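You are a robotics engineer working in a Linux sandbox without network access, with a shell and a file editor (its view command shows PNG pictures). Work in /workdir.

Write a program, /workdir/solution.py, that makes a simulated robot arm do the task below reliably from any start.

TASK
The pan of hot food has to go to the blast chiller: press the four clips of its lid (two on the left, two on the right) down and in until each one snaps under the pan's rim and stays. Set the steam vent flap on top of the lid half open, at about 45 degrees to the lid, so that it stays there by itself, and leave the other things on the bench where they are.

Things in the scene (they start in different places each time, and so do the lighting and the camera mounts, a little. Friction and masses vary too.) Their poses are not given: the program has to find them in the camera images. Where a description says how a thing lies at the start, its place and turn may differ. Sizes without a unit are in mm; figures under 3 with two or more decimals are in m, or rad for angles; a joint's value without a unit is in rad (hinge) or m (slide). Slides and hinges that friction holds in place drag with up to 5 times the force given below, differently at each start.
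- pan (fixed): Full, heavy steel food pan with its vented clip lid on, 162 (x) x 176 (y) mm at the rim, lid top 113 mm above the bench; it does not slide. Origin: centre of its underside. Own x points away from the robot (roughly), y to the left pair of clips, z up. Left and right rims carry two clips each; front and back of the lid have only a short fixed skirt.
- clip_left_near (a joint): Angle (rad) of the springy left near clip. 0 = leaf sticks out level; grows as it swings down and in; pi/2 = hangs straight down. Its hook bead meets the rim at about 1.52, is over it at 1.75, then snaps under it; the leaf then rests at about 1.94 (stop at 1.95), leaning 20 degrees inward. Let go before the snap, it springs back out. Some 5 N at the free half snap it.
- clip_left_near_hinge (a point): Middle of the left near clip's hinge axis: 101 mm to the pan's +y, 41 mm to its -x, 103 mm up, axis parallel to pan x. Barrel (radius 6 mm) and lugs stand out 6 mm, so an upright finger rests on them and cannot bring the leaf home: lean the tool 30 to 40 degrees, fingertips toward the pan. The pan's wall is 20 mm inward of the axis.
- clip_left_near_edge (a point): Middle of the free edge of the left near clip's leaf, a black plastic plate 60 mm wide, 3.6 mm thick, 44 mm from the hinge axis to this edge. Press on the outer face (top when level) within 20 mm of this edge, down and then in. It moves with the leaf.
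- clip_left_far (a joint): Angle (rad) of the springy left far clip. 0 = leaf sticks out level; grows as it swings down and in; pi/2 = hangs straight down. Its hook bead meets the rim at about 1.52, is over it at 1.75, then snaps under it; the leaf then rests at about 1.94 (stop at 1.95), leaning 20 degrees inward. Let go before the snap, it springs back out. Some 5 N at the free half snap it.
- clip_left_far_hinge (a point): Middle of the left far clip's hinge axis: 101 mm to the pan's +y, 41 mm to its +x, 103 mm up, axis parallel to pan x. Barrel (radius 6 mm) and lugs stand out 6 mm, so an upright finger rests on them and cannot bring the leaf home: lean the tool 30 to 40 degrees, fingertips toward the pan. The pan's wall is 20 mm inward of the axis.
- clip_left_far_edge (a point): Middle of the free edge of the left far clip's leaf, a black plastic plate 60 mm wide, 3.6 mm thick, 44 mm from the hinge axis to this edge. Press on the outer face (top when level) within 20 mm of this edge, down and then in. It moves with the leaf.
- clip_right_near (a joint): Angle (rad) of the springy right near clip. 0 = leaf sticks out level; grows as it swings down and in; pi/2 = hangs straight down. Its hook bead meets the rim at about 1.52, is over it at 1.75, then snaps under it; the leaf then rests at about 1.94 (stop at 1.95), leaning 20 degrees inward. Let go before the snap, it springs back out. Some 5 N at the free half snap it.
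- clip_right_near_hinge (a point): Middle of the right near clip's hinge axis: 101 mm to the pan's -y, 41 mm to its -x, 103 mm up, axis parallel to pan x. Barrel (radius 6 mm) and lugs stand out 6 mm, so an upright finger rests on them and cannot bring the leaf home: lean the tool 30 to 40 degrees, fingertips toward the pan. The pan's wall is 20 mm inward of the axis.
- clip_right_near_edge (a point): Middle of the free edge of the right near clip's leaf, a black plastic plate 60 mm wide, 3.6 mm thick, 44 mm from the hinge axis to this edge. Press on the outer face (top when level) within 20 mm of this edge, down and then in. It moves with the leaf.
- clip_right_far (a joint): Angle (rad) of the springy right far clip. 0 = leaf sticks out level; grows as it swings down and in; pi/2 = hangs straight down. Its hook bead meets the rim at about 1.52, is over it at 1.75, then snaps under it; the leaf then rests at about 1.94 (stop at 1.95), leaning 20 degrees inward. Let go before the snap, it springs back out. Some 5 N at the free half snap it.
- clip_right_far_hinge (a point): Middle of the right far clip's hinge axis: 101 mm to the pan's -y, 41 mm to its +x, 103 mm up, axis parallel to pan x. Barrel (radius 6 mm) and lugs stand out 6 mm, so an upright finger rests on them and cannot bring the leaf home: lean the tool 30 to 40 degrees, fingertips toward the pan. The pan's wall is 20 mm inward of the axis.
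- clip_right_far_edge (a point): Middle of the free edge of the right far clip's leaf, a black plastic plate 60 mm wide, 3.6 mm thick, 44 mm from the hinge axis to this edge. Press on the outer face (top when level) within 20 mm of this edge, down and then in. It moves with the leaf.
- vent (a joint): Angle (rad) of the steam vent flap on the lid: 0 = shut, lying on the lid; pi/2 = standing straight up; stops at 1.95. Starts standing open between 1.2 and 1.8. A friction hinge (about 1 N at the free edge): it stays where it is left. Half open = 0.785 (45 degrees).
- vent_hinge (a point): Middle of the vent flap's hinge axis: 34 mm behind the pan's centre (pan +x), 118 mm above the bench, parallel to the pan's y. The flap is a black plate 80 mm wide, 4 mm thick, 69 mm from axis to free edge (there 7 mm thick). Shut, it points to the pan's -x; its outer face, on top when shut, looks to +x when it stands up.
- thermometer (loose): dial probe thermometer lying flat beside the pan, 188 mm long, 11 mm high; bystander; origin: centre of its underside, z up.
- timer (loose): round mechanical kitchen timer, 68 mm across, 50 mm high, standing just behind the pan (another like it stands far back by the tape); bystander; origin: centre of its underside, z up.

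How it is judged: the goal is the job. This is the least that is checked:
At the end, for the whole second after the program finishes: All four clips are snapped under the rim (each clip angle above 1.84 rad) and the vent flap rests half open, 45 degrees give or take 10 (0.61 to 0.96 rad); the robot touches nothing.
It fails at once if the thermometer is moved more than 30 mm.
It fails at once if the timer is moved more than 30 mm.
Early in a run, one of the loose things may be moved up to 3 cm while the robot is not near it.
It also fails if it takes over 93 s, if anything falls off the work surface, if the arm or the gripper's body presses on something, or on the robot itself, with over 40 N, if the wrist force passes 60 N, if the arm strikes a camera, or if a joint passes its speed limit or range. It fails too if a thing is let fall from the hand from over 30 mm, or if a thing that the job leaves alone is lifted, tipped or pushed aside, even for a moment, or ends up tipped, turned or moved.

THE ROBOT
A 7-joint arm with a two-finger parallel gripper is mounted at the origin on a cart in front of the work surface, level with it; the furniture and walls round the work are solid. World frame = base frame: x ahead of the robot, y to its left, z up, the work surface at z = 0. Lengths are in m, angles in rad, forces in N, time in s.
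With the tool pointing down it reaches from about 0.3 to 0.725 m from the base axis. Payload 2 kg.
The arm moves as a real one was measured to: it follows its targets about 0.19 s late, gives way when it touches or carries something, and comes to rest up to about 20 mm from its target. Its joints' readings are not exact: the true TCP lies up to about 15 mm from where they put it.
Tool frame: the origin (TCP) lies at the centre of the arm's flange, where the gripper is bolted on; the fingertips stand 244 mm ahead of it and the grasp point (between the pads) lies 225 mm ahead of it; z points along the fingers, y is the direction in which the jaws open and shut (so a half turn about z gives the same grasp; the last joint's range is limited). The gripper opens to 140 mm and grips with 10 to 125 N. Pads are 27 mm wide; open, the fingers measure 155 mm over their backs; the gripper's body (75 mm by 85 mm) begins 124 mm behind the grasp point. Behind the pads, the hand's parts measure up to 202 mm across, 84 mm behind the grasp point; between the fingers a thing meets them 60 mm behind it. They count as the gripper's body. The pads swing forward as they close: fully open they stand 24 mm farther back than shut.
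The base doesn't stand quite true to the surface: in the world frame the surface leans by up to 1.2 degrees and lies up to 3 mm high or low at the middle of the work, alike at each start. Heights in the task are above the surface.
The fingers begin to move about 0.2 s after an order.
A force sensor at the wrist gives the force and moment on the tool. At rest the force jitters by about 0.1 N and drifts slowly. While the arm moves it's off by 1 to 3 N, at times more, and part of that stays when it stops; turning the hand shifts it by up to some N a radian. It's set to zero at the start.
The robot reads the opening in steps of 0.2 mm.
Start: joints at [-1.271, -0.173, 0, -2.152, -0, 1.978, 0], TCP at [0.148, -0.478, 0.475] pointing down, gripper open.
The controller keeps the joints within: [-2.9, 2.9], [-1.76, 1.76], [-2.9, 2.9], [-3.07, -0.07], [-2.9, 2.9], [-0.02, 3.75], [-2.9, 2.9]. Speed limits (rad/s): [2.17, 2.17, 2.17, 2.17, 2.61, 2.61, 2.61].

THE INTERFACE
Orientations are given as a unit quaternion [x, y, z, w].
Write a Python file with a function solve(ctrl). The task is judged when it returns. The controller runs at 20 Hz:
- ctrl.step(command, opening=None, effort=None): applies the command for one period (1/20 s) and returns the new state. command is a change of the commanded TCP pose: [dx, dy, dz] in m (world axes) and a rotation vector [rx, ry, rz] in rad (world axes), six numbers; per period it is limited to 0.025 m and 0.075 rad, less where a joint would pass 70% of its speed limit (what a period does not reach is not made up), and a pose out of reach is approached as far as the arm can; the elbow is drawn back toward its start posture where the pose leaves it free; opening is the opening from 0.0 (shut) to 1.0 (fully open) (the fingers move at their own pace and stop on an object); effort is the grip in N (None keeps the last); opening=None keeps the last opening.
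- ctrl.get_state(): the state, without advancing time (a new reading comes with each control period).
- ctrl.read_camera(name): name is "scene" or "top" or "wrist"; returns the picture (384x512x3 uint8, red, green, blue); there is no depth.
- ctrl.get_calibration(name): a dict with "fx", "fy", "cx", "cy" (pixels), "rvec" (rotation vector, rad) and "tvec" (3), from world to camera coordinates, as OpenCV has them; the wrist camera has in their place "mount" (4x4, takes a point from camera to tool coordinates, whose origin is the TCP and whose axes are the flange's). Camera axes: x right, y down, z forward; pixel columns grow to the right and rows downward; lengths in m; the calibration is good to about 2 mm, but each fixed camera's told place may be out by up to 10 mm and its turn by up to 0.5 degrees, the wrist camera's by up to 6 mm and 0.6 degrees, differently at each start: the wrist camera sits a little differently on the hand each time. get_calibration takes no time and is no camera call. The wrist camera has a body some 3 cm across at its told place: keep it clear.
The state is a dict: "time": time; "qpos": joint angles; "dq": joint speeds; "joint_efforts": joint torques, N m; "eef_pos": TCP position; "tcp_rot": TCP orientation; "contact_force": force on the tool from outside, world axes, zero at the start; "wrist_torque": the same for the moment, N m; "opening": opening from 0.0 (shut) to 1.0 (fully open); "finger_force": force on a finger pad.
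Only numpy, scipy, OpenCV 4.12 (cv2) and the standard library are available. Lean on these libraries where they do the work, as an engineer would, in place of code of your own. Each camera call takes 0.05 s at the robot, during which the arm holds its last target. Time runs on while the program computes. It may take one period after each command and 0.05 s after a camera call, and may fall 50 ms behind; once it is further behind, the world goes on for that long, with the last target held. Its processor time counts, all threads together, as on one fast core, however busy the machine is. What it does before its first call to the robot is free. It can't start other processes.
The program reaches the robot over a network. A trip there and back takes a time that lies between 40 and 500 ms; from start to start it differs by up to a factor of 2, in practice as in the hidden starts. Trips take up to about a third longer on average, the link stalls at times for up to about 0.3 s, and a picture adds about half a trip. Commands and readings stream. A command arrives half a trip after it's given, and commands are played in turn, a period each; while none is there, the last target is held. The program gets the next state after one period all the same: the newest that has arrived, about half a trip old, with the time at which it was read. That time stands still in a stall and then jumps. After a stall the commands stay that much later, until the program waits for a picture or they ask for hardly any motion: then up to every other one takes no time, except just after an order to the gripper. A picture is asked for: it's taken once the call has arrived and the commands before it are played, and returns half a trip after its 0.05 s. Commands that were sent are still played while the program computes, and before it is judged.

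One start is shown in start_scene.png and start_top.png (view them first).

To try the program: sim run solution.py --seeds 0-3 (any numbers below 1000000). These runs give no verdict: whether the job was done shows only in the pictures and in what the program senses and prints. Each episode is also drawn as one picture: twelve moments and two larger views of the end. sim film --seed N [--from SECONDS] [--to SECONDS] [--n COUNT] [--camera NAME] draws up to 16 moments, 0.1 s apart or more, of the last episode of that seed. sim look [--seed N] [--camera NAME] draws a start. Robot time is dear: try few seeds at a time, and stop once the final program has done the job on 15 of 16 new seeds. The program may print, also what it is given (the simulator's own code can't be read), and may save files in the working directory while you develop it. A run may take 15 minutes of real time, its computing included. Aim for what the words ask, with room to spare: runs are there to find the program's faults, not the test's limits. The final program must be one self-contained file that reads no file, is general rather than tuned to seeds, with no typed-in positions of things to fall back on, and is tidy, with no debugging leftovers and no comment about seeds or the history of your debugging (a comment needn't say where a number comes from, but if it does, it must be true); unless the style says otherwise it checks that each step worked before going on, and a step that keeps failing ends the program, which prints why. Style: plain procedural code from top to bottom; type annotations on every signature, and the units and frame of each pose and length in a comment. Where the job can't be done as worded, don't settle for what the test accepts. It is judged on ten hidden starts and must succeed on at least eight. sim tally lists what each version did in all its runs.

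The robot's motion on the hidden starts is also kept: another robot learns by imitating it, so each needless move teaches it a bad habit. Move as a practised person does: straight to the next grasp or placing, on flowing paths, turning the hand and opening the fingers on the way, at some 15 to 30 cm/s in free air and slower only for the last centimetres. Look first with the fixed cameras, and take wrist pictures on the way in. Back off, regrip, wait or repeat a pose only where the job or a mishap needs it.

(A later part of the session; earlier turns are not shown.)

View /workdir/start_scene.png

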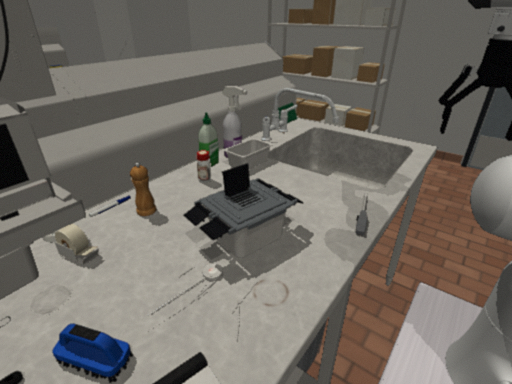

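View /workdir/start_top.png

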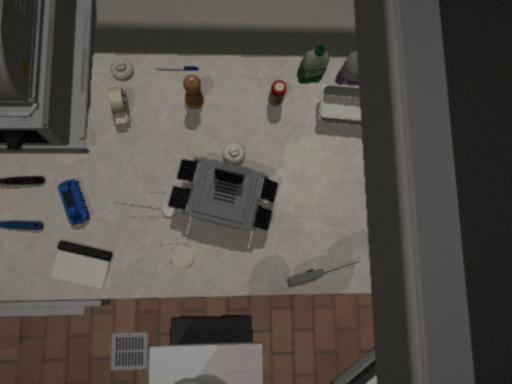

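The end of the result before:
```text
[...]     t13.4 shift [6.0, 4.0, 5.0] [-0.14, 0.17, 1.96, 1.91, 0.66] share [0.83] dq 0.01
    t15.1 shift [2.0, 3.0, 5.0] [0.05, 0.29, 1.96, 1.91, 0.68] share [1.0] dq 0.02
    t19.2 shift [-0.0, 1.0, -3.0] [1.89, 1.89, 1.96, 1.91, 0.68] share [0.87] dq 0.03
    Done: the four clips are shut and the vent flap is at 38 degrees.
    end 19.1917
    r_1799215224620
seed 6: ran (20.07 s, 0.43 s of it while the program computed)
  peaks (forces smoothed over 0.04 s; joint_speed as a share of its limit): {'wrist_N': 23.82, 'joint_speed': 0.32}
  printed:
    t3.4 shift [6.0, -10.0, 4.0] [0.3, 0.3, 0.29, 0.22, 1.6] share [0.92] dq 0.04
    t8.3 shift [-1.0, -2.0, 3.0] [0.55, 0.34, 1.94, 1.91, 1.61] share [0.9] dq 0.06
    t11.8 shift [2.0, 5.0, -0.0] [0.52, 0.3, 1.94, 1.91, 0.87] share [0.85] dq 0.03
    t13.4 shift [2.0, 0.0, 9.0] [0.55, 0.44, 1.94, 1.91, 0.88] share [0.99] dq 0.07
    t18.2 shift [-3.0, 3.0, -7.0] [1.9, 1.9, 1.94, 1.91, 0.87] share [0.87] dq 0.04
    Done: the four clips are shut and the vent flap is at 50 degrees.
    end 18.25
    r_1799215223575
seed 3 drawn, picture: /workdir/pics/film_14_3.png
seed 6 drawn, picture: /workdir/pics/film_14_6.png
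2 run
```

```bash
cd /workdir; python3 an.py -2 3 4 6 | cut -c1-150; cp a.png b.png;  python3 an.py -1 1 2 3 4 | cut -c1-150; python3 -c "
import cv2,numpy as np;cv2.imwrite('a.png',np.vstack([cv2.imread('a.png'),cv2.imread('b.png')]))"
```

View /workdir/a.png

View /workdir/pics/film_14_3.png

```text
3.2833 0.04 [616.4 -93.5 117.5]
8.2583 0.06 [615.7 -95.6 120.3]
11.725 0.03 [617.8 -90.3 120. ]
13.3333 0.07 [619.9 -90.2 128.5]
18.1833 0.04 [616.6 -86.8 121.5]
3 8.38 [ 23.9 -52.9 194.4] [ 25.4 -50.9 188.9] rot [ 1.  -0.6  0.7] trim [0.9 0.1 0.6] F [ 0.4 -0.7  0.3]
3 8.48 [ 24.2 -48.5 191.7] [ 25.4 -51.5 188.9] rot [ 2.2 -0.5  0.7] trim [ 0.7 -0.1  1.4] F [ 0.5 -0.2  0.4]
3 8.58 [ 23.9 -39.9 186.7] [ 25.4 -51.4 188.9] rot [ 4.4 -0.4  0.7] trim [0.5 0.2 1.9] F [ 0.5 -0.1  0.4]
3 8.68 [ 22.6 -31.3 182.1] [ 25.3 -51.3 188.7] rot [ 6.1 -0.3  0.9] trim [0.3 0.6 2.4] F [ 0.4 -0.9  0.6]
3 8.78 [ 20.6 -23.2 178.3] [ 24.7 -50.3 187.8] rot [ 6.  -0.1  0.9] trim [0.1 0.9 3. ] F [ 0.7 -2.   0.6]
3 8.88 [ 18.4 -15.6 175.5] [ 23.7 -43.4 186.5] rot [4.4 0.1 0.9] trim [0.1 1.3 3.5] F [ 0.5 -1.6  0.5]
3 8.98 [ 13.   -8.9 173.8] [ 22.2 -30.7 184.4] rot [2.4 0.2 0.9] trim [0.1 1.3 3.6] F [0.7 0.2 0.6]
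3 9.08 [  3.   -3.8 172.9] [ 20.1 -16.9 181.7] rot [0.9 0.4 0.8] trim [0.2 1.1 3.2] F [1.1 0.7 0.3]
3 9.18 [ -7.2  -0.8 171.8] [ 16.8  -5.7 178.8] rot [0.3 0.6 0.8] trim [0.  0.8 2.3] F [0.9 0.  0.3]
3 9.28 [-15.3   0.2 170. ] [ 12.4   0.9 175.3] rot [0.1 1.  0.6] trim [-0.4 -0.   1.6] F [ 1.2 -0.   0. ]
3 9.38 [-22.5   0.1 167.5] [  6.2   4.  170.9] rot [-0.1  1.5  0.4] trim [-1.  -1.2  1.5] F [ 1.7 -0.6 -0.6]
3 9.48 [-28.   -0.  164.9] [  1.2   5.  168.2] rot [-0.2  1.3  0.2] trim [-1.5 -2.5  1.9] F [ 2.5 -0.2  0.8]
3 9.58 [-32.3  -0.  161.9] [ -4.5   4.6 167.4] rot [-0.4  1.   0.1] trim [-1.9 -3.6  2.6] F [2.5 0.9 0.9]
3 9.68 [-35.8   0.  159.2] [-10.8   4.5 166.3] rot [-0.5  0.6  0.2] trim [-2.2 -4.4  3.4] F [2.2 1.5 0.6]
3 9.78 [-38.4  -0.  157. ] [-17.2   4.  164.3] rot [-0.7  0.3  0.2] trim [-2.4 -5.1  4.1] F [2.3 1.7 0.6]
3 9.88 [-40.2  -0.  155.4] [-22.8   2.7 162.1] rot [-0.8  0.1  0.2] trim [-2.7 -5.7  4.8] F [2.3 1.9 0.4]
3 9.98 [-41.5  -0.  154.2] [-26.3   1.3 160.5] rot [-0.9 -0.3  0.2] trim [-3.  -6.   5.5] F [2.9 2.4 0.2]
3 10.08 [-42.7  -0.  152.9] [-28.    0.4 159.7] rot [-0.9 -0.7  0.2] trim [-3.4 -6.2  6.1] F [3.5 2.9 1.3]
3 10.18 [-44.   -0.  151.6] [-29.   -0.1 159.3] rot [-0.9 -0.9  0.1] trim [-3.8 -6.2  6.7] F [4.  2.5 1.1]
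3 10.28 [-45.2  -0.  150.3] [-30.3  -0.7 158.8] rot [-0.8 -1.1 -0. ] trim [-4.2 -6.2  7.2] F [4.4 2.3 0.9]
3 10.38 [-46.5  -0.  148.9] [-31.1  -0.9 158.5] rot [-0.7 -1.2 -0.2] trim [-4.5 -6.1  7.7] F [4.5 2.2 0.6]
3 10.48 [-47.7  -0.  147.6] [-31.7  -0.9 158. ] rot [-0.5 -1.2 -0.4] trim [-4.9 -5.9  8.1] F [5.1 2.8 0.9]
3 10.58 [-49.    0.  146.4] [-32.3  -0.8 157.5] rot [-0.4 -1.2 -0.5] trim [-5.2 -5.8  8.5] F [5.4 2.4 1.2]
4 10.68 [-47.   -0.3 147.8] [-32.9  -0.7 157.1] rot [-0.3 -1.2 -0.6] trim [-4.5 -5.   7.4] F [5.5 2.3 0.9]
4 10.78 [-40.5  -0.9 153.4] [-33.4  -0.6 156.7] rot [-0.2 -1.2 -0.7] trim [-3.9 -4.3  6.4] F [5.8 2.3 1.3]
4 10.88 [-32.3  -0.6 162. ] [-33.6  -0.5 156.5] rot [-0.2 -1.2 -0.8] trim [-3.4 -3.8  5.5] F [5.5 2.4 1.5]
4 10.98 [-25.8   1.2 171.6] [-33.5  -0.6 156.6] rot [-0.2 -1.2 -0.8] trim [-2.9 -3.3  4.8] F [4.7 2.4 0.7]
4 11.08 [-20.1   4.7 183. ] [-33.2  -1.3 157.3] rot [-0.3 -1.2 -0.8] trim [-2.5 -2.8  4.1] F [1.6 0.6 0. ]
4 11.18 [-17.4   7.8 190.7] [-32.7  -3.3 161.1] rot [-0.4 -0.9 -1. ] trim [-2.2 -2.4  3.6] F [ 1.2 -0.6 -1. ]
4 11.28 [-17.3   8.  191.1] [-30.9  -4.4 169.3] rot [-0.5 -0.7 -1.1] trim [-2.  -2.3  3.3] F [ 0.1 -1.4 -0.4]
4 11.38 [-17.3   8.  191.1] [-27.   -2.7 180.5] rot [-0.5 -0.7 -1. ] trim [-2.  -2.3  3.3] F [ 0.4 -0.5 -0.1]
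4 11.48 [-17.3   8.  191.1] [-23.3   0.6 189.7] rot [-0.5 -0.9 -0.8] trim [-2.  -2.3  3.3] F [ 1.  -0.3  1.4]
6 13.49 [ -1.5 146.8 128.1] [ -4.5 146.6 124.8] rot [0.9 0.5 0.7] trim [-0.2 -0.5  1.2] F [ 0.7 -0.6 -0.5]
6 13.59 [ -0.7 147.5 120.3] [ -4.2 146.7 125.3] rot [1.3 1.2 0.7] trim [ 0.3 -0.4  1.6] F [ 0.6 -0.8 -0.3]
6 13.69 [  0.1 148.2 107.7] [ -4.2 146.7 125.4] rot [2.2 2.1 0.7] trim [ 0.8 -0.4  1.6] F [ 0.6 -1.  -0.6]
6 13.79 [ -0.1 148.   95.1] [ -4.2 146.5 125.1] rot [3.6 2.4 0.7] trim [ 1.3 -0.3  1.7] F [ 0.8 -1.4  0.3]
6 13.89 [ -0.  145.9  85.3] [ -4.8 145.9 121.9] rot [4.6 2.1 0.4] trim [ 1.8 -0.2  1.7] F [ 1.2 -1.4  0.8]
6 13.99 [  0.  142.9  78.3] [ -5.5 145.4 114. ] rot [4.8 1.7 0.1] trim [2.4 0.  1.8] F [ 0.4 -0.4  0.6]
6 14.09 [ -0.  138.1  72.4] [ -8.  144.7 101.5] rot [ 4.6  1.5 -0. ] trim [3.4 0.5 1.9] F [ 0.3 -0.5 -0.1]
6 14.19 [  0.  132.6  67.6] [-11.  142.9  88.2] rot [ 4.3  1.5 -0.1] trim [4.8 1.1 1.9] F [ 0.3 -0.1 -0.4]
6 14.29 [ -0.  126.1  63.8] [-11.1 140.3  77.9] rot [ 4.2  1.3 -0.1] trim [6.6 1.6 1.7] F [-0.1 -0.5  1.2]
6 14.39 [  0.  119.2  61.7] [ -9.6 137.4  71.3] rot [ 4.6  1.  -0.1] trim [8.3 1.8 1.6] F [-0.8 -0.4  1.2]
6 14.49 [ -0.  113.   60.7] [ -7.5 134.   66.6] rot [ 4.4  0.7 -0.1] trim [9.8 1.7 1.7] F [-0.5  0.3  1.6]
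6 14.59 [  0.  107.3  60.7] [ -5.  130.   62.7] rot [ 3.4  0.4 -0. ] trim [10.9  1.6  2. ] F [-0.7  0.7  1.2]
6 14.69 [  0.  101.6  60.7] [ -2.5 125.2  59.4] rot [2.3 0.1 0. ] trim [11.6  1.4  2.4] F [-0.2  0.5  1. ]
6 14.79 [-0.  96.3 60.7] [ -0.8 120.9  57. ] rot [ 1.5 -0.1  0. ] trim [11.9  1.2  3. ] F [-2.7  5.3  6.1]
6 14.89 [-0.  91.3 60.7] [ -0.5 120.7  57.3] rot [ 1.3 -0.2  0.1] trim [12.   1.   3.8] F [-3.8  4.7  1.2]
6 14.99 [-0.  86.3 60.7] [ -0.4 120.4  57.4] rot [ 1.3 -0.2  0. ] trim [12.1  0.8  4.5] F [-4.7  6.7  0.2]
6 15.09 [-0.  81.3 60.7] [ -0.4 120.1  57.4] rot [ 1.3 -0.2  0. ] trim [12.1  0.6  5.2] F [-4.6  8.4  0.7]
6 15.19 [-0.  76.3 60.7] [ -0.4 119.7  57.4] rot [ 1.3 -0.2 -0.1] trim [12.2  0.5  5.8] F [-4.1 10.1  0.2]
6 15.29 [-0.  71.3 60.7] [ -0.3 119.3  57.4] rot [ 1.4 -0.2 -0.3] trim [12.3  0.3  6.5] F [-5.  11.1  1.6]
6 15.39 [-0.  66.3 60.7] [ -0.3 118.8  57.3] rot [ 1.5 -0.3 -0.4] trim [12.3  0.1  7.2] F [-5.3 13.   2.6]
6 15.49 [-0.  61.3 60.7] [ -0.2 118.1  57.3] rot [ 1.6 -0.3 -0.5] trim [12.4 -0.   7.8] F [-5.3 13.6  1.4]
6 15.59 [-0.  56.3 60.7] [ -0.2 117.1  57.3] rot [ 1.9 -0.5 -0.6] trim [12.4 -0.1  8.4] F [-5.7 14.9  2.2]
6 15.69 [-0.  51.3 60.7] [ -0.2 115.4  57.3] rot [ 2.  -0.6 -0.7] trim [12.4 -0.2  9. ] F [-5.1 16.   1.3]
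6 15.79 [-0.  46.3 60.7] [  0.1 107.7  57.7] rot [ 1.6 -0.6 -1. ] trim [12.4 -0.3  9.6] F [-3.1  4.3  0.5]
6 15.89 [-0.  41.3 60.7] [  1.3 103.5  58.1] rot [ 1.8 -0.6 -0.8] trim [12.3 -0.3 10. ] F [-5.  14.7  0.8]
6 15.99 [-0.  36.3 60.7] [  1.3 103.2  58.1] rot [ 2.  -0.7 -0.6] trim [12.1 -0.3 10.4] F [-5.3 16.9  3.5]
6 16.09 [-0.  31.3 60.7] [  1.2 102.9  58.2] rot [ 2.2 -0.7 -0.3] trim [11.9 -0.3 10.8] F [-5.5 17.8  1.6]
3.5 0.01 [ 533.8 -151.4  116.7]
8.6167 0.08 [ 528.9 -154.5  114.8]
13.375 0.01 [ 535.2 -150.6  119.4]
14.9833 0.02 [ 537.6 -147.5  124.4]
19.1417 0.03 [ 537.5 -146.3  121.3]
1 3.62 [   4.6 -142.7  132.8] [   1.3 -145.7  128.6] rot [-1.1 -0.3  1.1] trim [0. 0. 0.] F [-0.2 -0.  -0.5]
1 3.72 [   3.6 -144.3  128.1] [   1.4 -145.5  128.6] rot [-1.1 -0.1  1.6] trim [0.5 0.5 0.6] F [-0.5  0.  -0.3]
1 3.83 [   1.7 -147.1  117.5] [   1.5 -145.5  128.5] rot [-1.4  0.3  2.7] trim [0.8 0.6 0.5] F [-0.4  0.  -0.5]
1 3.92 [   0.2 -148.4  104.7] [   1.5 -145.4  128.1] rot [-2.2  0.7  3.3] trim [1.2 0.8 0.4] F [ 0.   0.4 -0.1]
1 4.02 [  -0.1 -147.4   92.6] [   0.6 -145.2  126.1] rot [-3.3  0.8  2.9] trim [1.5 0.9 0.3] F [0.7 0.  0.6]
1 4.12 [   0.  -145.5   83.5] [  -2.  -144.9  120.1] rot [-4.2  0.7  2.1] trim [1.9 0.9 0.2] F [ 0.1 -0.4  1. ]
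1 4.22 [   0.  -142.    76.9] [  -5.3 -143.5  109.4] rot [-4.5  0.9  1.3] trim [2.6 0.5 0.2] F [ 0.2 -0.2  0.6]
1 4.33 [   0.  -137.    71.3] [  -6.1 -142.6   94.9] rot [-4.7  0.8  0.5] trim [ 3.6 -0.3  0.2] F [-0.7 -0.3 -0.1]
1 4.42 [  -0.  -131.2   66.6] [  -5.  -141.8   83.4] rot [-5.   0.7  0.1] trim [ 4.5 -1.1  0. ] F [-0.4  0.2  0.6]
1 4.52 [   0.  -124.6   63.3] [  -3.8 -138.9   73.7] rot [-5.   0.6 -0.2] trim [ 5.3 -1.4 -0.2] F [-0.8  0.4  0.7]
1 4.62 [  -0.  -117.8   61.4] [  -3.  -134.8   67.4] rot [-5.   0.6 -0.4] trim [ 5.9 -1.4 -0.2] F [-0.9  0.1  1.5]
1 4.72 [   0.  -111.7   60.7] [  -2.9 -130.2   63.7] rot [-4.1  0.7 -0.5] trim [ 6.3 -1.2  0. ] F [-1.3  0.1  1.8]
1 4.83 [   0.  -106.    60.7] [  -2.9 -125.4   60.9] rot [-2.5  0.7 -0.5] trim [ 6.8 -1.1  0.3] F [-1.3 -0.4  1.6]
1 4.92 [   0.  -100.4   60.7] [  -2.6 -121.1   58.8] rot [-1.3  0.6 -0.6] trim [ 7.2 -0.9  0.7] F [-1.9 -1.   2.8]
1 5.02 [  0.  -95.2  60.7] [  -2.6 -116.6   57.5] rot [-0.3  0.6 -0.6] trim [ 7.7 -0.8  1.3] F [-2.7 -0.5  2.2]
1 5.12 [  0.  -90.2  60.7] [  -2.3 -115.6   57.2] rot [-0.2  0.6 -0.6] trim [ 8.1 -0.7  1.8] F [-2.7 -2.3  3.5]
1 5.22 [  0.  -85.2  60.7] [  -2.4 -113.8   57. ] rot [ 0.   0.6 -0.6] trim [ 8.4 -0.6  2.4] F [-2.4 -4.8  3.3]
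1 5.32 [  0.  -80.2  60.7] [  -2.1 -113.5   57.1] rot [-0.2  0.6 -0.7] trim [ 8.8 -0.6  3. ] F [-4.4 -6.6  3. ]
1 5.42 [  0.  -75.2  60.7] [  -2.  -113.    57.2] rot [-0.6  0.5 -0.8] trim [ 9.1 -0.6  3.6] F [-5.  -8.2  3.1]
1 5.53 [  0.  -70.2  60.7] [  -2.  -112.7   57.3] rot [-1.   0.5 -0.9] trim [ 9.5 -0.5  4.2] F [-4.9 -9.9  2.9]
1 5.62 [  0.  -65.2  60.7] [  -2.  -112.3   57.5] rot [-1.4  0.4 -1. ] trim [ 9.8 -0.5  4.7] F [ -5.  -11.3   2.7]
1 5.72 [  0.  -60.2  60.7] [  -2.  -111.9   57.6] rot [-2.   0.3 -1.1] trim [10.1 -0.5  5.2] F [ -4.7 -12.3   3. ]
1 5.83 [  0.  -55.2  60.7] [  -2.  -111.3   57.7] rot [-2.4  0.3 -1.1] trim [10.4 -0.5  5.7] F [ -4.5 -14.1   2.4]
1 5.92 [  0.  -50.2  60.7] [  -2.1 -110.7   57.8] rot [-2.8  0.2 -1.2] trim [10.8 -0.5  6.2] F [ -4.3 -15.1   2.8]
1 6.03 [  0.  -45.2  60.7] [  -2.  -109.9   57.9] rot [-3.1  0.2 -1.3] trim [11.1 -0.4  6.6] F [ -4.  -16.4   2.2]
1 6.12 [  0.  -40.2  60.7] [  -2.2 -107.9   57.9] rot [-3.1  0.2 -1.3] trim [11.4 -0.4  7.1] F [ -3.  -15.4   2.2]
1 6.22 [  0.  -35.2  60.7] [ -2.1 -97.   59.5] rot [-1.8  0.2 -1.1] trim [11.8 -0.4  7.5] F [-6.3 -5.  11.4]
2 6.33 [  0.  -33.4  60.7] [ -1.8 -96.1  60.2] rot [-2.1 -0.2 -0.4] trim [11.1 -0.4  7.1] F [ -3.8 -15.9  -0.7]
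2 6.42 [  0.  -39.5  60.6] [ -1.8 -96.   60.1] rot [-2.2 -0.3 -0.4] trim [ 9.6 -0.3  6.1] F [ -3.9 -19.6   4.8]
2 6.53 [  0.1 -53.6  60.8] [ -1.7 -95.9  60.2] rot [-2.3 -0.3 -0.4] trim [ 8.3 -0.3  5.3] F [ -4.4 -20.    4.4]
2 6.62 [  0.1 -71.3  61.8] [ -1.8 -96.1  60.3] rot [-2.4 -0.4 -0.4] trim [ 7.2 -0.3  4.6] F [ -3.5 -18.3   3.1]
2 6.72 [  0.2 -87.2  63.6] [ -2.2 -96.5  60.2] rot [-2.3 -0.3 -0.5] trim [ 6.2 -0.2  4. ] F [ -1.  -15.2   2.7]
2 6.82 [   0.2 -101.3   66.2] [ -2.2 -97.   60.2] rot [-2.1 -0.3 -0.5] trim [ 5.4 -0.2  3.4] F [-1.4 -9.4  0.2]
2 6.92 [   0.1 -113.4   69.6] [ -2.4 -97.5  60.2] rot [-1.3 -0.2 -0.3] trim [ 4.7 -0.2  3. ] F [-0.4 -4.  -3.1]
2 7.02 [   0.  -123.5   73.5] [ -2.4 -98.   60.2] rot [ 0.1 -0.  -0.1] trim [ 4.  -0.1  2.6] F [-0.3 -0.6 -2.5]
2 7.12 [  -0.1 -132.8   81.2] [  -1.9 -101.3   63. ] rot [2.2 0.1 0.2] trim [ 3.5 -0.1  2.2] F [ 0.2  0.4 -1.8]
2 7.22 [  -0.1 -141.8   95.9] [  -1.  -109.3   68.1] rot [ 4.9 -0.2  0.4] trim [ 3.  -0.1  1.9] F [ 0.8  0.  -0.9]
2 7.32 [   0.1 -145.1  112.4] [  -0.3 -118.5   73.6] rot [ 7.4 -0.5  0.4] trim [ 2.6 -0.1  1.7] F [-0.5 -0.  -0.6]
2 7.42 [   2.2 -141.4  131.1] [   1.6 -130.1   78.8] rot [ 8.8 -1.1  0.1] trim [ 2.3 -0.1  1.4] F [ 0.4 -1.5 -1.8]
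2 7.52 [   6.3 -132.2  152.2] [   3.3 -138.7   86.9] rot [10.1 -1.4  0. ] trim [ 1.9 -0.1  1.2] F [-0.4 -0.2 -2.5]
2 7.62 [  11.7 -119.1  171. ] [   8.6 -147.6   99.4] rot [10.7 -1.9  0.2] trim [ 1.7 -0.1  1.1] F [-0.8 -1.  -1.9]
2 7.72 [  16.7 -103.6  183. ] [  17.3 -151.7  119.2] rot [10.9 -2.4  0.6] trim [ 1.5 -0.1  0.9] F [-1.1 -2.3 -1.5]
2 7.82 [ 20.6 -86.3 191.1] [  26.6 -149.8  141.1] rot [10.8 -2.7  0.9] trim [ 1.3 -0.   0.8] F [-1.3 -1.3 -2.1]
2 7.92 [ 23.6 -70.8 195.7] [  40.6 -147.   171. ] rot [ 8.8 -3.3  1.1] trim [ 1.1 -0.   0.7] F [-0.4 -0.7 -1.2]
2 8.02 [ 25.7 -59.3 197.6] [  55.3 -140.6  203.8] rot [ 5.7 -4.2  1.2] trim [ 0.9 -0.   0.6] F [ 0.  -1.2  1.1]
2 8.12 [ 26.5 -55.  198. ] [  64.7 -125.4  229.2] rot [ 2.8 -4.6  1.3] trim [ 0.8 -0.   0.5] F [ 0.9 -1.2  3.2]
2 8.22 [ 26.5 -55.  198. ] [  64.1 -101.   235.5] rot [ 1.2 -3.8  1.4] trim [ 0.8 -0.   0.5] F [0.5 0.5 3.9]
2 8.32 [ 26.5 -55.  198. ] [ 54.5 -74.1 221.5] rot [ 1.3 -2.   1.5] trim [ 0.8 -0.   0.5] F [-0.1  1.7  0.5]
3 8.73 [ 31.2 -55.8 198.7] [ 36.4 -55.9 193.2] rot [ 1.8 -0.1  0.8] trim [ 0.8 -0.   0.5] F [-0.3  0.2 -0.6]
3 8.83 [ 32.2 -51.2 195.6] [ 36.1 -56.5 194.6] rot [ 2.9 -0.3  0.8] trim [0.  0.1 1.3] F [-0.3  0.2 -0.1]
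3 8.93 [ 32.7 -41.  189.2] [ 36.1 -56.5 195.5] rot [ 5.2 -0.6  0.9] trim [-0.7  0.5  1.7] F [ 0.   0.2 -0.2]
3 9.03 [ 30.8 -29.9 182.8] [ 36.7 -56.6 195.3] rot [ 7.4 -0.9  1. ] trim [-1.4  0.9  2. ] F [ 0.1 -0.3 -0.3]
3 9.14 [ 26.3 -20.8 177.9] [ 38.1 -56.3 191.9] rot [ 7.5 -1.   1. ] trim [-2.3  1.3  2.4] F [-0.5 -2.1  0.3]
3 9.23 [ 19.6 -14.9 174.7] [ 39.7 -51.6 186.3] rot [ 5.9 -0.7  0.8] trim [-3.3  2.   3.2] F [ 0.  -1.3 -0.2]
3 9.34 [  9.7  -9.8 173.2] [ 40.6 -38.7 179.3] rot [ 3.4 -0.1  0.7] trim [-4.5  2.7  4.3] F [-0.1 -0.1 -0.3]
3 9.43 [ -1.8  -4.3 172.4] [ 38.1 -25.4 174.9] rot [1.9 0.3 0.7] trim [-5.8  3.   5.4] F [ 0.3  1.5 -0.4]
3 9.54 [-11.    0.1 171.1] [ 30.1 -12.4 172.3] rot [1.1 0.5 0.7] trim [-7.2  2.7  6.3] F [ 1.   0.9 -0.3]
3 9.64 [-19.5   0.6 168.6] [ 18.   -5.8 172. ] rot [0.8 0.6 0.5] trim [-8.1  1.8  6.8] F [ 0.3  1.1 -0.6]
3 9.73 [-26.7  -0.  165.6] [  7.8  -4.1 172.7] rot [0.2 0.3 0. ] trim [-8.6  0.8  7. ] F [ 3.7 -2.3 -3.3]
3 9.84 [-32.3  -0.  162. ] [ -1.2  -3.9 172. ] rot [-0.4 -0.2 -0.5] trim [-8.8  0.3  7. ] F [ 4.7 -1.5 -2.5]
3 9.94 [-36.6   0.  158.6] [ -7.7  -3.8 170.4] rot [-0.9 -0.5 -0.9] trim [-8.8  0.4  7.1] F [ 6.1 -1.1 -2. ]
3 10.04 [-39.9  -0.  155.7] [-13.3  -3.5 168.3] rot [-1.2 -0.8 -1.2] trim [-8.7  0.8  7.4] F [ 6.9 -0.1 -2.7]
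3 10.13 [-42.4  -0.  153.2] [-17.7  -3.4 166. ] rot [-1.3 -0.9 -1.5] trim [-8.7  1.5  7.8] F [ 6.9 -0.4 -1.8]
3 10.23 [-44.3  -0.  151.2] [-21.1  -3.3 164. ] rot [-1.5 -1.  -1.5] trim [-8.9  2.1  8.3] F [ 7.6 -0.8 -1.4]
3 10.33 [-45.8  -0.  149.7] [-22.9  -3.3 162.7] rot [-1.6 -1.1 -1.4] trim [-9.2  2.7  8.8] F [ 8.6 -0.3 -0.9]
3 10.43 [-47.   -0.  148.4] [-24.1  -3.4 161.9] rot [-1.6 -1.2 -1.3] trim [-9.5  3.2  9.5] F [ 8.7  0.1 -1.1]
3 10.53 [-48.3  -0.  147.1] [-25.1  -3.5 161.2] rot [-1.6 -1.2 -1.1] trim [-9.8  3.7 10.1] F [ 9.7 -0.1 -0.2]
3 10.63 [-49.5  -0.  145.8] [-25.7  -3.6 160.7] rot [-1.5 -1.2 -0.9] trim [-10.2   4.3  10.8] F [10.3 -0.2 -0.8]
3 10.73 [-50.8  -0.  144.5] [-26.1  -3.7 160.6] rot [-1.4 -1.3 -0.7] trim [-10.5   4.9  11.4] F [11.  -0.6 -1.2]
3 10.83 [-52.1   0.  143.3] [-26.5  -3.8 160.3] rot [-1.4 -1.3 -0.5] trim [-10.9   5.5  12. ] F [11.1 -0.4 -0.9]
3 10.93 [-53.4   0.  142. ] [-26.9  -3.9 160.1] rot [-1.3 -1.3 -0.3] trim [-11.3   6.1  12.7] F [11.4 -0.6 -0.7]
3 11.04 [-54.6   0.  140.7] [-27.4  -3.9 159.8] rot [-1.2 -1.3 -0.2] trim [-11.8   6.7  13.3] F [11.5 -0.7 -0.4]
3 11.14 [-55.9   0.  139.4] [-27.8  -4.  159.6] rot [-1.1 -1.4 -0.1] trim [-12.2   7.3  13.9] F [12.  -0.8 -0.8]
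3 11.23 [-57.2  -0.  138.2] [-28.2  -4.  159.3] rot [-1.1 -1.4  0. ] trim [-12.6   8.   14.5] F [11.9 -0.9 -0.5]
3 11.33 [-58.5   0.  136.9] [-28.6  -4.  159.1] rot [-1.1 -1.4  0.1] trim [-13.    8.6  15.1] F [12.4 -0.8 -0.7]
3 11.44 [-59.7  -0.  135.6] [-29.   -4.  158.8] rot [-1.  -1.3  0.1] trim [-13.4   9.3  15.6] F [12.5 -0.7 -0.6]
3 11.53 [-61.   -0.  134.4] [-29.4  -4.  158.5] rot [-1.  -1.3  0.1] trim [-13.8   9.9  16.2] F [12.6 -0.6 -0.1]
3 11.64 [-62.3  -0.  133.1] [-29.9  -4.  158.2] rot [-1.  -1.3  0.1] trim [-14.2  10.6  16.8] F [12.9 -0.8  0.1]
3 11.74 [-63.5   0.  131.8] [-30.3  -4.  157.9] rot [-0.9 -1.3  0.2] trim [-14.7  11.2  17.4] F [13.  -0.7  0.3]
3 11.83 [-64.8  -0.  130.5] [-30.7  -4.  157.7] rot [-0.9 -1.3  0.2] trim [-15.1  11.8  18. ] F [13.3 -1.   0.2]
3 11.94 [-66.1  -0.  129.3] [-31.2  -3.9 157.4] rot [-0.9 -1.2  0.1] trim [-15.5  12.5  18.5] F [13.8 -0.9  0.7]
3 12.03 [-67.4  -0.  128. ] [-31.8  -3.9 157.2] rot [-0.8 -1.2  0.1] trim [-16.   13.1  19. ] F [13.9 -1.2  0.8]
4 12.13 [-65.3  -0.4 129.4] [-32.5  -3.8 157.1] rot [-0.7 -1.1  0.1] trim [-13.8  11.3  16.5] F [14.4 -1.3  1. ]
4 12.23 [-58.2  -1.5 134.6] [-33.2  -3.7 156.9] rot [-0.7 -1.   0.1] trim [-11.9   9.8  14.2] F [14.3 -1.7  1.6]
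4 12.33 [-48.6  -2.3 142.7] [-33.4  -3.7 156.7] rot [-0.7 -1.   0.1] trim [-10.3   8.5  12.3] F [14.7 -1.8  1. ]
4 12.43 [-40.2  -2.2 151.4] [-33.3  -3.6 156.8] rot [-0.7 -1.   0.1] trim [-8.9  7.3 10.7] F [13.2 -2.8  1.4]
4 12.53 [-33.   -1.1 160.4] [-32.9  -3.6 157.1] rot [-0.7 -1.   0.1] trim [-7.7  6.3  9.2] F [ 8.4 -1.9  0.7]
4 12.64 [-27.1   0.9 169.9] [-33.8  -2.7 158.4] rot [-0.5 -0.8  0.1] trim [-6.7  5.5  8. ] F [ 4.1 -2.4  0.1]
4 12.73 [-21.2   4.4 181.4] [-35.8  -0.4 160.7] rot [ 0.1 -0.2  0.2] trim [-5.8  4.7  6.9] F [ 0.6 -0.7 -0.4]
4 12.84 [-17.7   7.5 189.8] [-36.9   3.3 164.4] rot [0.7 0.5 0.4] trim [-5.   4.1  6. ] F [-0.7  0.2 -0.8]
4 12.93 [-17.3   8.  191.1] [-34.    5.1 169.6] rot [0.8 0.7 0.8] trim [-4.6  3.8  5.5] F [ 0.   0.2 -1.3]
4 13.04 [-17.3   8.  191.1] [-27.7   6.6 178. ] rot [0.8 0.6 1.2] trim [-4.6  3.8  5.5] F [-0.  -0.2 -0.3]
4 13.13 [-17.3   8.  191.1] [-22.5   7.5 184.6] rot [0.6 0.5 1.3] trim [-4.6  3.8  5.5] F [ 0.1 -0.2  0.5]
```

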